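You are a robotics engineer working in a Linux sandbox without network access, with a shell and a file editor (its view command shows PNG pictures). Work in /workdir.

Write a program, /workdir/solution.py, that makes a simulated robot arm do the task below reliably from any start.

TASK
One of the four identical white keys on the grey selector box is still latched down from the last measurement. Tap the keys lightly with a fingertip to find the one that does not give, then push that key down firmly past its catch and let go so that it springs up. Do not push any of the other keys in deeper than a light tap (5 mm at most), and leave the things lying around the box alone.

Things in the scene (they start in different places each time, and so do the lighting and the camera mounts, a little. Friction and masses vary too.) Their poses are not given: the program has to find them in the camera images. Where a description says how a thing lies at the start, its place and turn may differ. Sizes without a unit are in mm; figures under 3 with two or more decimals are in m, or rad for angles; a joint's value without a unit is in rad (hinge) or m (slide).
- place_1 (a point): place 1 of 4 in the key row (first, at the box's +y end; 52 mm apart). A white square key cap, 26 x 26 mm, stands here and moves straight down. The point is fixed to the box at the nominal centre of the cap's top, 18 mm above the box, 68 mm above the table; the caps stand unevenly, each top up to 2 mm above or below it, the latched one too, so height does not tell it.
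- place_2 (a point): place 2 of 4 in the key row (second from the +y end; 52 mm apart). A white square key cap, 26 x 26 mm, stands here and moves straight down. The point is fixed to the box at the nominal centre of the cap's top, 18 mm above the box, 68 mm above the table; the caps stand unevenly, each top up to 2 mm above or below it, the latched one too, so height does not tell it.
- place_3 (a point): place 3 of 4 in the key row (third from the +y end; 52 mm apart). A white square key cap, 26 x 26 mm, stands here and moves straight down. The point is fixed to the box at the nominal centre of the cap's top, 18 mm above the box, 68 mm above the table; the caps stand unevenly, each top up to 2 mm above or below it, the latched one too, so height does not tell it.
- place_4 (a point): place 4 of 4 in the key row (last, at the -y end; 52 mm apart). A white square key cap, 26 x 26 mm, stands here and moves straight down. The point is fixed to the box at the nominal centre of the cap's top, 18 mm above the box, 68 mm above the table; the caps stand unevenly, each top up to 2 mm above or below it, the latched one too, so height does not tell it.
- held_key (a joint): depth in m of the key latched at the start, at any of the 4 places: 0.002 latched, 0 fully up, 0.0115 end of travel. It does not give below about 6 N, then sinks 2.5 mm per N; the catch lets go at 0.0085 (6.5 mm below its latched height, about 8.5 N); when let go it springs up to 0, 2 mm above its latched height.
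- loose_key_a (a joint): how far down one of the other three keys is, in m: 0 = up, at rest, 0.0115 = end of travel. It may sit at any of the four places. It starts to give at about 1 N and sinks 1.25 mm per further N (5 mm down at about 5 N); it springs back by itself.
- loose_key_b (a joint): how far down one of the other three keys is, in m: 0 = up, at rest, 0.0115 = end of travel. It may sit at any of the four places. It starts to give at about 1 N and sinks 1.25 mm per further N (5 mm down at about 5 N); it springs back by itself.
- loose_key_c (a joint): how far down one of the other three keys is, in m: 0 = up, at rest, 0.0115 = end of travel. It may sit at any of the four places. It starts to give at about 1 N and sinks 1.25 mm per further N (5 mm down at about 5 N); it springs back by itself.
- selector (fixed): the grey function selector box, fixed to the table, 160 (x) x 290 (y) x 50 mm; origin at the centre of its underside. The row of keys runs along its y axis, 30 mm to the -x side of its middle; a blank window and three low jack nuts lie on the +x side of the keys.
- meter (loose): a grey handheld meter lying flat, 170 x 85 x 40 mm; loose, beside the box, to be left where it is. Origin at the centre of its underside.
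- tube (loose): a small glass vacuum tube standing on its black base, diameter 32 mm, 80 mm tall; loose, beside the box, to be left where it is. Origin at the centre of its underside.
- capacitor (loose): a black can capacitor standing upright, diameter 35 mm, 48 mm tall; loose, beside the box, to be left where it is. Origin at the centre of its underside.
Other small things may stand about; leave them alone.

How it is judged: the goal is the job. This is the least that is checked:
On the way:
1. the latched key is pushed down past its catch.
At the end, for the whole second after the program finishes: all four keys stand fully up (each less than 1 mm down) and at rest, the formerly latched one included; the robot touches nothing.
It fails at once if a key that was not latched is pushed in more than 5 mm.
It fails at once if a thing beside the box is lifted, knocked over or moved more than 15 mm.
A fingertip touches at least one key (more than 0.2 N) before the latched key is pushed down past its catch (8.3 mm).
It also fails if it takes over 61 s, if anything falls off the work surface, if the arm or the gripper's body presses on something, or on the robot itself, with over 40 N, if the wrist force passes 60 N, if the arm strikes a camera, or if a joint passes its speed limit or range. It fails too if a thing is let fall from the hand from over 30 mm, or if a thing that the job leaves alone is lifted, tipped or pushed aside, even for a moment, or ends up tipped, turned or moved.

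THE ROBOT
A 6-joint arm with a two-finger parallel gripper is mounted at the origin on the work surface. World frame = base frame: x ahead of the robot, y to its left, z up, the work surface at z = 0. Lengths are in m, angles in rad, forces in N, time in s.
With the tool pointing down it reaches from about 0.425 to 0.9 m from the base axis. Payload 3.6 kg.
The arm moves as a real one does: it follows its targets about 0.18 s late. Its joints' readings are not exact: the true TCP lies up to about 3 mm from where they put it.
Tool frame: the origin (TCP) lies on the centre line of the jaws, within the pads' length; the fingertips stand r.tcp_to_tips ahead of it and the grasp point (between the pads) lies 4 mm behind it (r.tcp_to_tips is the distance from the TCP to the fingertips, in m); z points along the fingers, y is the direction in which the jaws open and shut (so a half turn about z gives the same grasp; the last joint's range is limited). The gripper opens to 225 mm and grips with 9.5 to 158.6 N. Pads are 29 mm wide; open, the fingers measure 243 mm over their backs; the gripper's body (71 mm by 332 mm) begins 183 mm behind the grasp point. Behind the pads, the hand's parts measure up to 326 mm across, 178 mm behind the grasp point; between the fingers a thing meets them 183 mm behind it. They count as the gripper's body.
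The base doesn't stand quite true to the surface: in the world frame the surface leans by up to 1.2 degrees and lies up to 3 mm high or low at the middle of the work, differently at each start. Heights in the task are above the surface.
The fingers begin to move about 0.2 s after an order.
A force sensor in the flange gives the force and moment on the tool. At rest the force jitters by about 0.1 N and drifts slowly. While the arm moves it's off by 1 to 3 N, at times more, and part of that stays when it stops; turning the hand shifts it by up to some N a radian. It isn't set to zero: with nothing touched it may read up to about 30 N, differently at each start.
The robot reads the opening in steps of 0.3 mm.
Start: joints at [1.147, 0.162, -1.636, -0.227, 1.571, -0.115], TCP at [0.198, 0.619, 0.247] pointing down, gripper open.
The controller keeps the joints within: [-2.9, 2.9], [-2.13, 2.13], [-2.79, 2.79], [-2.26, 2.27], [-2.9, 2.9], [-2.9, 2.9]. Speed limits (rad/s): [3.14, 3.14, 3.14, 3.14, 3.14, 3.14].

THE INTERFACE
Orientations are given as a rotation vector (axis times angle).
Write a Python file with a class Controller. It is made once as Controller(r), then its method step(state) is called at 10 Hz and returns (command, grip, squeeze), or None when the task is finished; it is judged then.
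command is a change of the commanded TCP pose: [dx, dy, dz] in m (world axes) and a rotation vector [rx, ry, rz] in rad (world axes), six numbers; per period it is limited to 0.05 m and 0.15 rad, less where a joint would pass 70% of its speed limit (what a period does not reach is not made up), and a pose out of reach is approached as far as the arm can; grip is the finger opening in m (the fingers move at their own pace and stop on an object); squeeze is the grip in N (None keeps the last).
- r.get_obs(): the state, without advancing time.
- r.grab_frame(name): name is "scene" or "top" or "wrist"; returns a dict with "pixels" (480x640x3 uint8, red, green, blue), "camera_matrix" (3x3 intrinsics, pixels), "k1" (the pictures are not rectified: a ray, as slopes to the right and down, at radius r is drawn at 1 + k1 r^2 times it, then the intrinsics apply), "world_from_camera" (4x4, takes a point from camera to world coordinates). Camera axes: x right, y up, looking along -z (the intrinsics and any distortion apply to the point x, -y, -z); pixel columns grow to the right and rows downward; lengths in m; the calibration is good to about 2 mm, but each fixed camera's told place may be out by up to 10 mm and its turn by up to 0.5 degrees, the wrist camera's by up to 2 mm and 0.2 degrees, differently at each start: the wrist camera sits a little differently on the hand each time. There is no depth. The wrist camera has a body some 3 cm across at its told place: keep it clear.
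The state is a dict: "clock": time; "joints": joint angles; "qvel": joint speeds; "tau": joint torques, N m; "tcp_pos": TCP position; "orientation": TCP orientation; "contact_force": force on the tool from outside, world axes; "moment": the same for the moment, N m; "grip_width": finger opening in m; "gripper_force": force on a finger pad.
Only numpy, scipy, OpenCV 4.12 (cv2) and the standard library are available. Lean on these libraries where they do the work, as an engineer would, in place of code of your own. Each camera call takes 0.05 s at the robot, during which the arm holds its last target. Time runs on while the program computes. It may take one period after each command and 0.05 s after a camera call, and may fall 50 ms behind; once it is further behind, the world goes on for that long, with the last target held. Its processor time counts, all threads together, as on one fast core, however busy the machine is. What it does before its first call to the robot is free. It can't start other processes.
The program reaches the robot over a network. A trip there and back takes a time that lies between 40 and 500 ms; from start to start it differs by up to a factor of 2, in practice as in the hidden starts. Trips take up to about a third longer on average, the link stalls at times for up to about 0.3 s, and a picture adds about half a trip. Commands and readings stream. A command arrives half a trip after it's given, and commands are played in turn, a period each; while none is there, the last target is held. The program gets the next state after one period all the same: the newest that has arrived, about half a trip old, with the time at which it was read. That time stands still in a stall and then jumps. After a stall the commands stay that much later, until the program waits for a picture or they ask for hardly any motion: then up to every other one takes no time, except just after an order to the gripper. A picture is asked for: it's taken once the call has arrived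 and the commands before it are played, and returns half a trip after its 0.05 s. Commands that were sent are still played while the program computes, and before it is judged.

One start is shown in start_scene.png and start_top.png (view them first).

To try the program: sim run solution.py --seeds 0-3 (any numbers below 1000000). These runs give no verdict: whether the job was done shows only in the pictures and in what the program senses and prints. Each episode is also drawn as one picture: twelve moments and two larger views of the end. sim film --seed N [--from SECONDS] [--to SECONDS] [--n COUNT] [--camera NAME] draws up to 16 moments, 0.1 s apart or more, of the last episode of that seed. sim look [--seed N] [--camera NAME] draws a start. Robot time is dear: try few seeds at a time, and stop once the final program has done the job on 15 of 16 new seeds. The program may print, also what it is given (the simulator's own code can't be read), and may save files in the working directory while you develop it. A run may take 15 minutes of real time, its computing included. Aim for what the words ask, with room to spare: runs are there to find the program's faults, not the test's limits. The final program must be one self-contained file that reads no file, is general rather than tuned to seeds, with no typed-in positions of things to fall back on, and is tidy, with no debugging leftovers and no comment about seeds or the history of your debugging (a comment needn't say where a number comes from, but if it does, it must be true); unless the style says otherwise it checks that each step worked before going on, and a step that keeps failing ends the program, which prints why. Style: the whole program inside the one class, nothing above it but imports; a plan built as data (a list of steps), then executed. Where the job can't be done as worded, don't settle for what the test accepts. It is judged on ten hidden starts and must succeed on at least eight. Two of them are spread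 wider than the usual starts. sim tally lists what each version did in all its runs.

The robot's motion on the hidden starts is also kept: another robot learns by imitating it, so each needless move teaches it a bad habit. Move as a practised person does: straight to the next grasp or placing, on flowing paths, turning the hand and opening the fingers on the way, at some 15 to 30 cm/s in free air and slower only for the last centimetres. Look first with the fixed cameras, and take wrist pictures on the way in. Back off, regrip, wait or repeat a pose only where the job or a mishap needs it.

View /workdir/start_scene.png

View /workdir/start_top.png

```bash
cd /workdir; ls -la; sim --help; sim run --help; sim look --help; sim film --help; nproc
```

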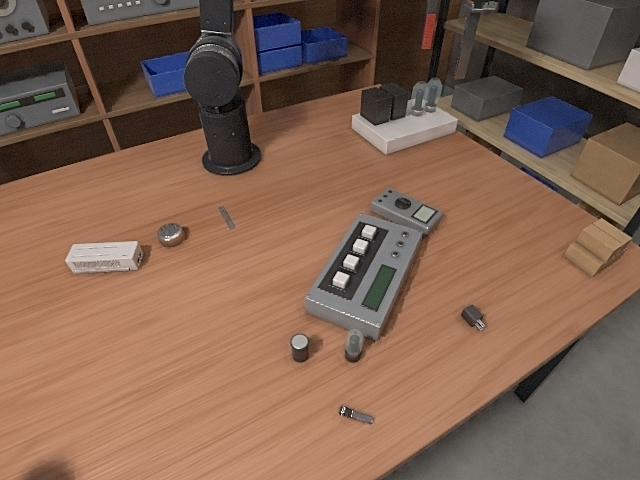

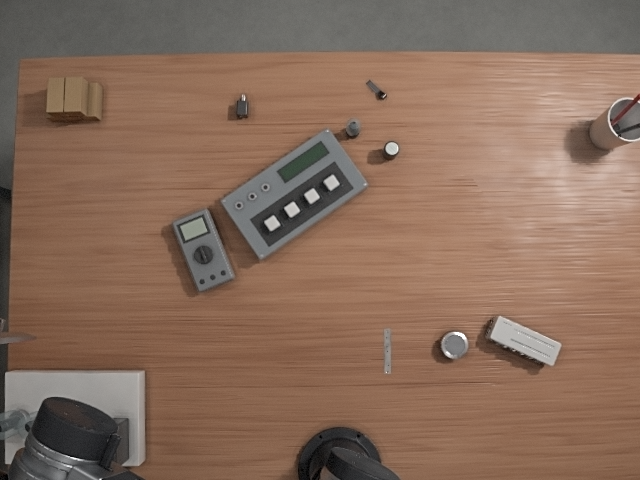

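```text
total 800
drwxr-xr-x  3 agent agent   4096 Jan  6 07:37 .
drwxr-xr-x 23 root  root    4096 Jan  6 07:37 ..
drwxr-xr-x  2 agent agent   4096 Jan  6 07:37 pics
-rw-r--r--  1 agent agent 437592 Jan  1  1970 start_scene.png
-rw-r--r--  1 agent agent 367024 Jan  1  1970 start_top.png
usage: sim [-h] {run,look,film,tally} ...

positional arguments:
  {run,look,film,tally}

options:
  -h, --help            show this help message and exit
usage: sim run [-h] [--seeds SEEDS] [--film] program

positional arguments:
  program

options:
  -h, --help     show this help message and exit
  --seeds SEEDS
  --film
usage: sim look [-h] [--seed SEED] [--camera CAMERA]

options:
  -h, --help       show this help message and exit
  --seed SEED
  --camera CAMERA
usage: sim film [-h] [--seed SEED] [--from START] [--to STOP] [--n N]
                [--camera CAMERA]

options:
  -h, --help       show this help message and exit
  --seed SEED
  --from START
  --to STOP
  --n N
  --camera CAMERA
4
```

```bash
cd /workdir; sim look --seed 0 --camera wrist; for s in 1 2 3 4 5 6; do sim look --seed $s --camera top; done; ls pics; sim tally; python3 -c "import cv2,scipy,numpy;print(cv2.__version__,scipy.__version__,numpy.__version__)"
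```

```text
picture: /workdir/pics/look_1.png
picture: /workdir/pics/look_2.png
picture: /workdir/pics/look_3.png
picture: /workdir/pics/look_4.png
picture: /workdir/pics/look_5.png
picture: /workdir/pics/look_6.png
picture: /workdir/pics/look_7.png
look_1.png
look_2.png
look_3.png
look_4.png
look_5.png
look_6.png
look_7.png
no runs yet
4.12.0 1.16.1 2.3.5
```

```bash
cd /workdir; python3 -c "
import cv2,numpy as np
I=[cv2.imread(f'pics/look_{i}.png') for i in range(1,8)];print([i.shape for i in I])
cv2.imwrite('m.png',np.vstack([np.hstack(I[1:4]),np.hstack(I[4:7])]))"
```

View /workdir/m.png

View /workdir/pics/look_1.png

```text
[(480, 640, 3), (480, 640, 3), (480, 640, 3), (480, 640, 3), (480, 640, 3), (480, 640, 3), (480, 640, 3)]
```

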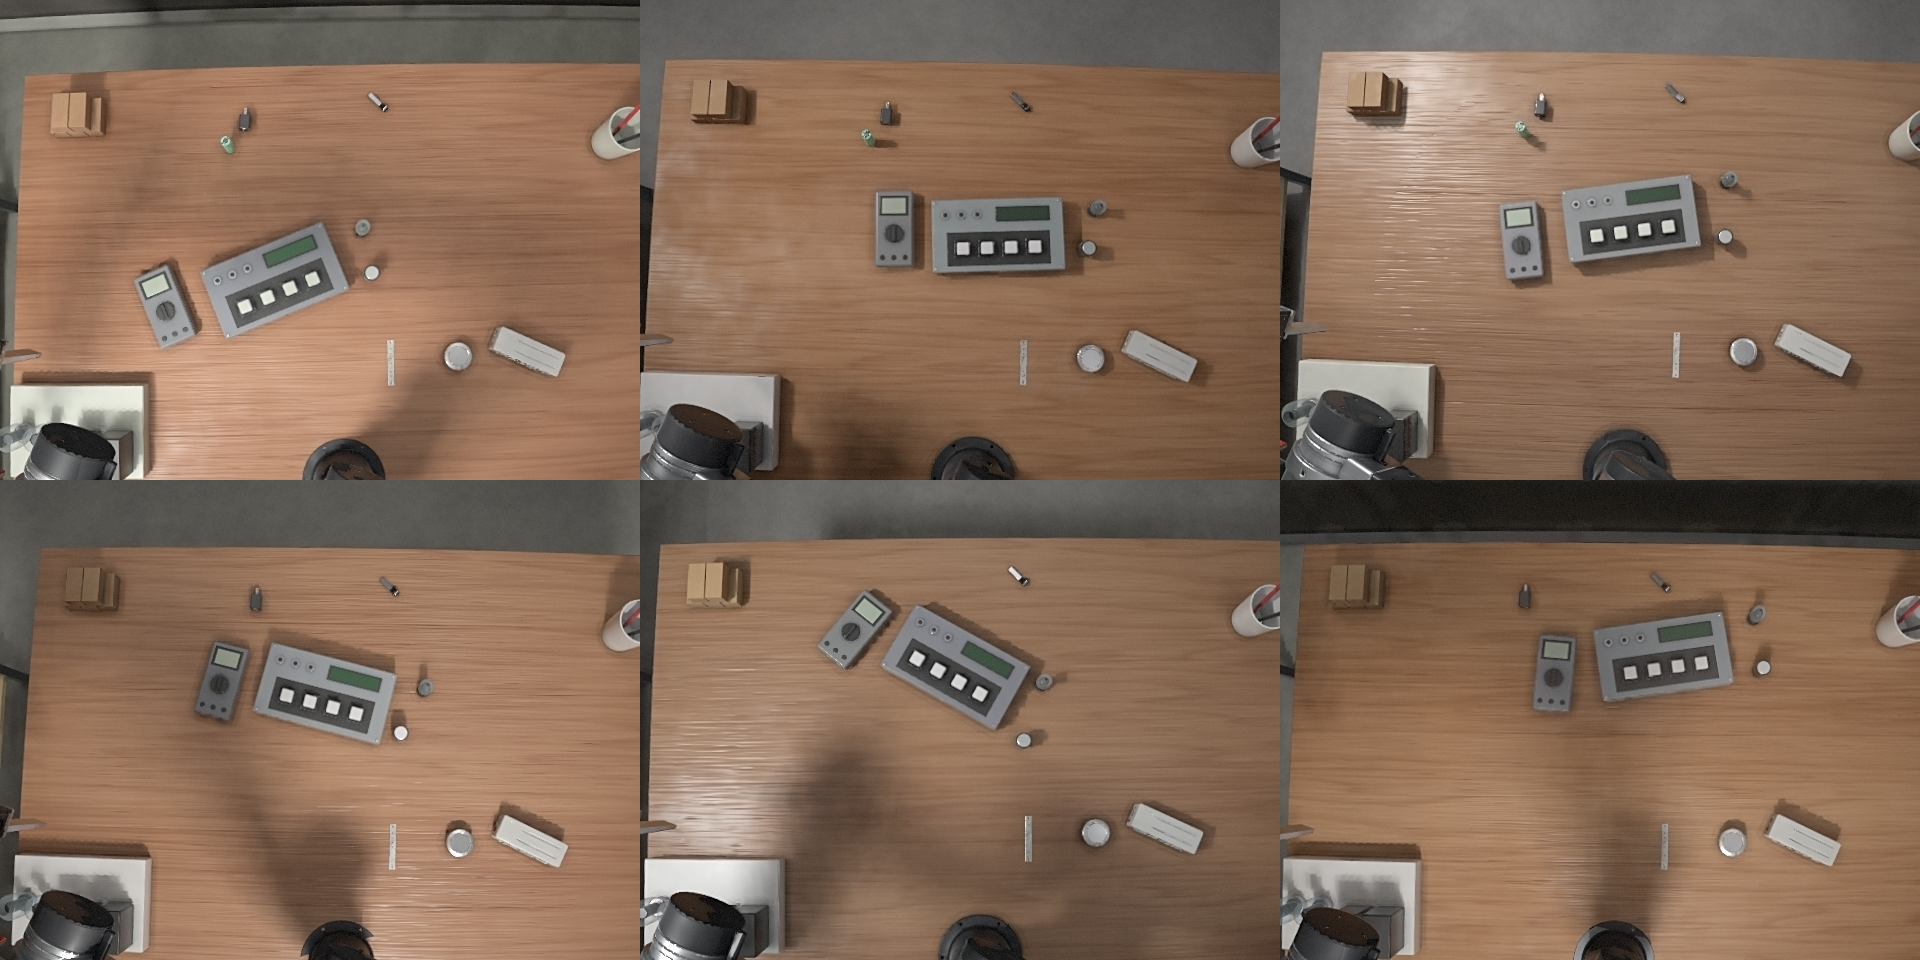

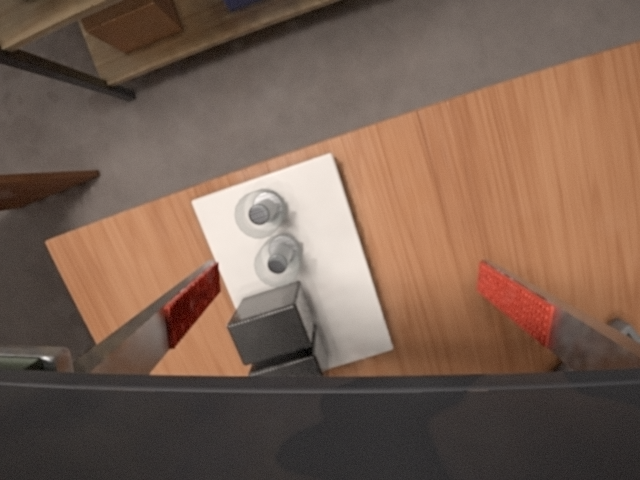

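```bash
cd /workdir; mkdir -p d; cat > probe.py <<'E'
import numpy as np, cv2, pickle, time
class Controller:
    def __init__(s,r):
        s.r=r; s.n=0
        np.set_printoptions(precision=4,suppress=True)
        print([a for a in dir(r) if not a.startswith('_')], r.tcp_to_tips)
        print(r.get_obs())
        F={}
        for c in ['top','scene','wrist']:
            f=r.grab_frame(c); F[c]=f
            print(c,r.get_obs()['clock'],{k:v for k,v in f.items() if k!='pixels'})
        pickle.dump((F,r.get_obs()),open('d/p0.pkl','wb'))
    def step(s,st):
        s.n+=1
        print(s.n,round(st['clock'],3),st['grip_width'],st['contact_force'],st['tcp_pos'],st['gripper_force'])
        if s.n>30:
            cv2.imwrite('d/closed.png',s.r.grab_frame('wrist')['pixels'][...,::-1]); return None
        return np.array([0,0,0.005 if 5<s.n<=10 else 0,0,0,0]),0.0,20
E
sim run probe.py --seeds 0
```

```text
seed 0: ran (4.98 s)
  peaks (forces smoothed over 0.04 s; joint_speed as a share of its limit): {'wrist_N': 1.21, 'joint_speed': 0.05}
  printed:
    ['Unreachable', 'get_obs', 'grab_frame', 'tcp_to_tips'] 0.008
    {'clock': 0.0, 'joints': array([ 1.1467,  0.1618, -1.6363, -0.2264,  1.5708, -0.1154]), 'qvel': array([ 0.0009, -0.0004, -0.0023, -0.0011, -0.0012,  0.0001]), 'tau': array([ -0.1642, -60.1963,  40.69  , -11.0293,  -0.0205,   0.0026]), 'tcp_pos': array([0.1974, 0.619 , 0.2461]), 'orientation': array([ 2.5363,  1.8532, -0.0012]), 'contact_force': array([  6.8455,  13.2329, -22.17  ]), 'moment': array([ 0.329 , -0.4112, -0.1423]), 'gripper_force': 0.0, 'grip_width': 0.224924}
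    top 0.1167 {'camera_matrix': array([[622.7571,   0.    , 331.8372],
           [  0.    , 622.7571, 235.0963],
           [  0.    ,   0.    ,   1.    ]]), 'k1': -0.09910551680493114, 'world_from_camera': array([[-0.0102,  0.9947, -0.1026,  0.4017],
           [-0.9999, -0.0111, -0.0088, -0.0031],
           [-0.0099,  0.1025,  0.9947,  1.3831],
           [ 0.    ,  0.    ,  0.    ,  1.    ]])}
    scene 0.2667 {'camera_matrix': array([[388.3666,   0.    , 320.9326],
           [  0.    , 388.3666, 242.7124],
           [  0.    ,   0.    ,   1.    ]]), 'k1': -0.06926069691097908, 'world_from_camera': array([[ 0.5024, -0.6192,  0.6035,  1.0357],
           [ 0.8645,  0.3485, -0.3621, -0.2862],
           [ 0.0139,  0.7037,  0.7104,  0.6752],
           [ 0.    ,  0.    ,  0.    ,  1.    ]])}
    wrist 0.4583 {'camera_matrix': array([[353.8819,   0.    , 324.8492],
           [  0.    , 353.8819, 246.1823],
           [  0.    ,   0.    ,   1.    ]]), 'k1': -0.06482775697202318, 'world_from_camera': array([[ 0.9525,  0.2966,  0.0694,  0.2061],
           [-0.3046,  0.9283,  0.2133,  0.7139],
           [-0.0012, -0.2243,  0.9745,  0.533 ],
           [ 0.    ,  0.    ,  0.    ,  1.    ]])}
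    1 0.458 0.224924 [  6.9     13.1529 -21.8489] [0.1974 0.619  0.246 ] 0.0
    2 0.55 0.224924 [  6.8193  13.0536 -22.0369] [0.1974 0.619  0.2461] 0.0
    3 0.658 0.224924 [  6.7655  13.2489 -21.975 ] [0.1974 0.619  0.246 ] 0.0
    4 0.717 0.224924 [  6.8629  13.2775 -21.9004] [0.1974 0.619  0.246 ] 0.0
    5 0.842 0.215506 [  6.7492  13.2684 -22.0314] [0.1974 0.619  0.246 ] 0.0
    6 0.958 0.200271 [  6.5717  13.3545 -21.6579] [0.1974 0.619  0.246 ] 0.0
    7 1.05 0.188083 [  6.5703  13.1396 -21.9806] [0.1974 0.619  0.246 ] 0.0
    8 1.158 0.173402 [  6.6334  13.1234 -22.0194] [0.1974 0.619  0.246 ] 0.0
    9 1.242 0.162045 [  6.3492  13.3151 -23.1595] [0.1971 0.6184 0.2466] 0.0
    10 1.358 0.146256 [  6.462   14.5391 -23.1788] [0.1972 0.6185 0.2518] 0.0
    11 1.458 0.13296 [  6.6452  13.2878 -22.8044] [0.1974 0.619  0.2577] 0.0
    12 1.558 0.11938700000000001 [  5.8959  13.743  -22.1384] [0.1975 0.6192 0.2634] 0.0
    13 1.658 0.105814 [  7.0437  13.5466 -21.1341] [0.1976 0.6194 0.2683] 0.0
    14 1.742 0.094734 [  6.6649  13.6675 -21.6286] [0.1976 0.6194 0.2704] 0.0
    15 1.858 0.078945 [  6.6572  13.1538 -22.4854] [0.1975 0.6193 0.2712] 0.0
    16 1.958 0.065372 [  6.7931  13.4478 -22.5541] [0.1975 0.6192 0.2713] 0.0
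    17 2.05 0.052907 [  6.7656  13.4776 -22.6934] [0.1975 0.6193 0.2714] 0.0
    18 2.158 0.038226 [  6.5266  13.7588 -22.6631] [0.1975 0.6193 0.2714] 0.0
    19 2.242 0.027146 [  6.5726  13.584  -22.4952] [0.1976 0.6193 0.2715] 0.0
    20 2.358 0.011357 [  6.593   13.8804 -22.7345] [0.1975 0.6193 0.2715] 0.0
    21 2.45 0.0019390000000000002 [  6.8407  13.6738 -22.7497] [0.1975 0.6193 0.2715] 0.0
    22 2.558 0.000554 [  6.9805  13.5913 -22.5928] [0.1975 0.6193 0.2715] 0.0
    23 2.658 0.000554 [  6.9872  13.6608 -22.6516] [0.1976 0.6193 0.2716] 0.0
    24 2.758 0.000554 [  6.9177  13.627  -22.786 ] [0.1976 0.6193 0.2716] 0.0
    25 2.858 0.000554 [  6.8809  13.6331 -22.6439] [0.1976 0.6193 0.2716] 0.0
    26 2.95 0.000554 [  6.9079  13.605  -22.8199] [0.1976 0.6193 0.2716] 0.0
    27 3.058 0.000554 [  6.8949  13.4671 -22.836 ] [0.1975 0.6193 0.2716] 0.0
    28 3.158 0.000554 [  6.9073  13.5813 -22.9635] [0.1976 0.6193 0.2716] 0.0
    29 3.258 0.000554 [  6.9699  13.6622 -22.7213] [0.1975 0.6193 0.2715] 0.0
    30 3.358 0.000554 [  6.9006  13.5368 -22.7925] [0.1976 0.6193 0.2716] 0.0
    31 3.458 0.000554 [  6.9216  13.6475 -22.6192] [0.1975 0.6193 0.2715] 0.0
seed 0 drawn, picture: /workdir/pics/film_1_0.png
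1 run
```

View /workdir/pics/film_1_0.png

View /workdir/d/closed.png

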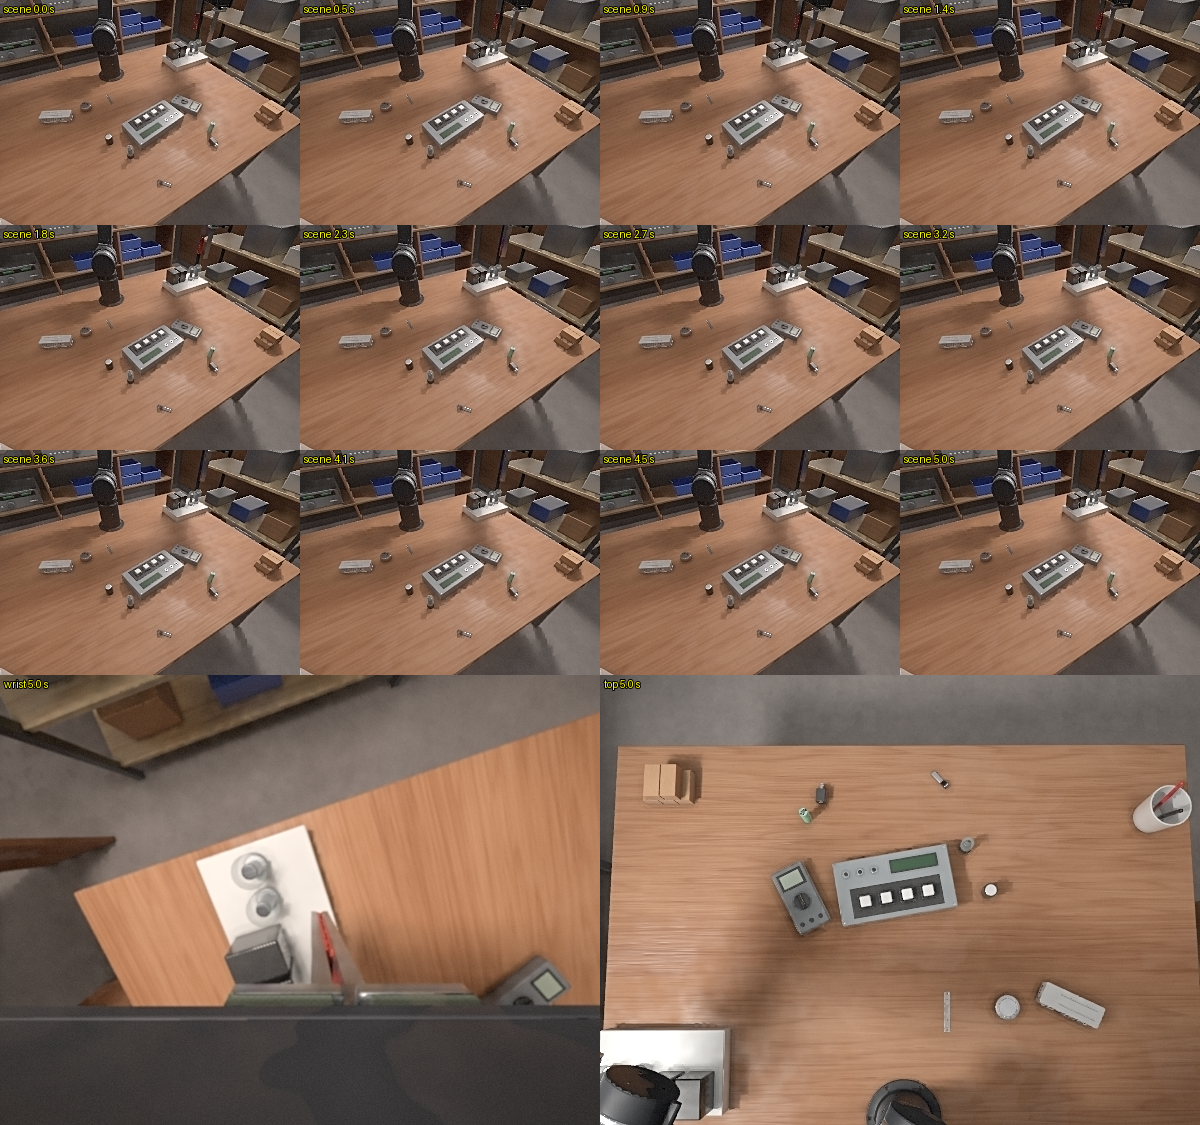

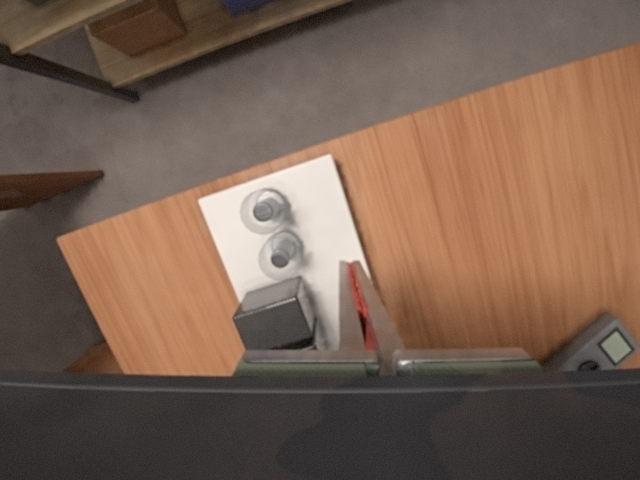

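```bash
cd /workdir; cat > vis.py <<'E'
import numpy as np, cv2, pickle, time
def project(f,P):
    T=np.asarray(f['world_from_camera']);K=np.asarray(f['camera_matrix'])
    c=(P-T[:3,3])@T[:3,:3]
    s=np.stack([c[...,0],-c[...,1]],-1)/-c[...,2:]
    s=s*(1+f['k1']*(s*s).sum(-1,keepdims=True))
    return s*K[[0,1],[0,1]]+K[:2,2]
def plan_view(f,centre,yaw,half,res):
    a=np.arange(-half[0],half[0]+res/2,res);b=np.arange(-half[1],half[1]+res/2,res)
    ex=np.array([np.cos(yaw),np.sin(yaw),0]);ey=np.array([-np.sin(yaw),np.cos(yaw),0])
    P=centre+a[:,None,None]*ex+b[None,:,None]*ey
    uv=project(f,P).astype(np.float32)
    return cv2.remap(f['pixels'].min(2),uv,None,cv2.INTER_LINEAR).astype(np.float32),P
def template(yaw,res,half):
    a=np.arange(-half,half+1)*res
    x=a[:,None]*np.cos(yaw)+a[None]*np.sin(yaw);y=-a[:,None]*np.sin(yaw)+a[None]*np.cos(yaw)
    d=np.maximum(abs(x),abs(y[...,None]-(1.5-np.arange(4))*.052).min(-1))
    return np.clip((.013-d)/res+.5,0,1).astype(np.float32),(d<.027).astype(np.float32)
def find(f):
    res=.003
    im,P=plan_view(f,np.array([.6,0,.068]),0,(.42,.6),res)
    best=[]
    for yaw in np.radians(np.arange(-90,90,4)):
        t,m=template(yaw,res,37)
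        k=(t-t[m>0].mean())*m;k/=np.linalg.norm(k)
        n=m.sum();num=cv2.filter2D(im,-1,k)
        var=cv2.filter2D(im*im,-1,m)-cv2.filter2D(im,-1,m)**2/n
        s=num/np.sqrt(np.maximum(var,0)+n*25)
        i=np.unravel_index(s.argmax(),s.shape);best.append((s[i],yaw,P[i]))
    return max(best,key=lambda b:b[0])
if __name__=='__main__':
    F,st=pickle.load(open('d/p0.pkl','rb'))
    for c in['top','scene']:
        t=time.process_time();print(c,find(F[c]),time.process_time()-t)
    for i in range(2,8):
        f=dict(F['top']);f['pixels']=cv2.imread(f'pics/look_{i}.png');b=find(f);print(b,project(f,b[2]))
E
python3 vis.py
```

```text
top (np.float32(0.94105244), np.float64(0.17453292519943295), array([0.549, 0.015, 0.068])) 1.480007804
scene (np.float32(0.88888043), np.float64(0.17453292519943295), array([0.528, 0.018, 0.068])) 1.420919069
(np.float32(0.96009064), np.float64(0.3839724354387525), array([0.417, 0.123, 0.068])) [278.1304234 292.4675123]
(np.float32(0.9108583), np.float64(0.03490658503988659), array([ 0.51 , -0.048,  0.068])) [358.66163129 247.62234117]
(np.float32(0.92007345), np.float64(0.10471975511965978), array([ 0.546, -0.033,  0.068])) [351.35319669 230.80746198]
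(np.float32(0.90431803), np.float64(-0.24434609527920614), array([0.561, 0.03 , 0.068])) [321.63884118 224.13046482]
(np.float32(0.930834), np.float64(-0.5235987755982988), array([0.624, 0.06 , 0.068])) [307.37251431 195.05351662]
(np.float32(0.94029313), np.float64(0.10471975511965978), array([ 0.639, -0.108,  0.068])) [385.78524284 187.24213601]
```

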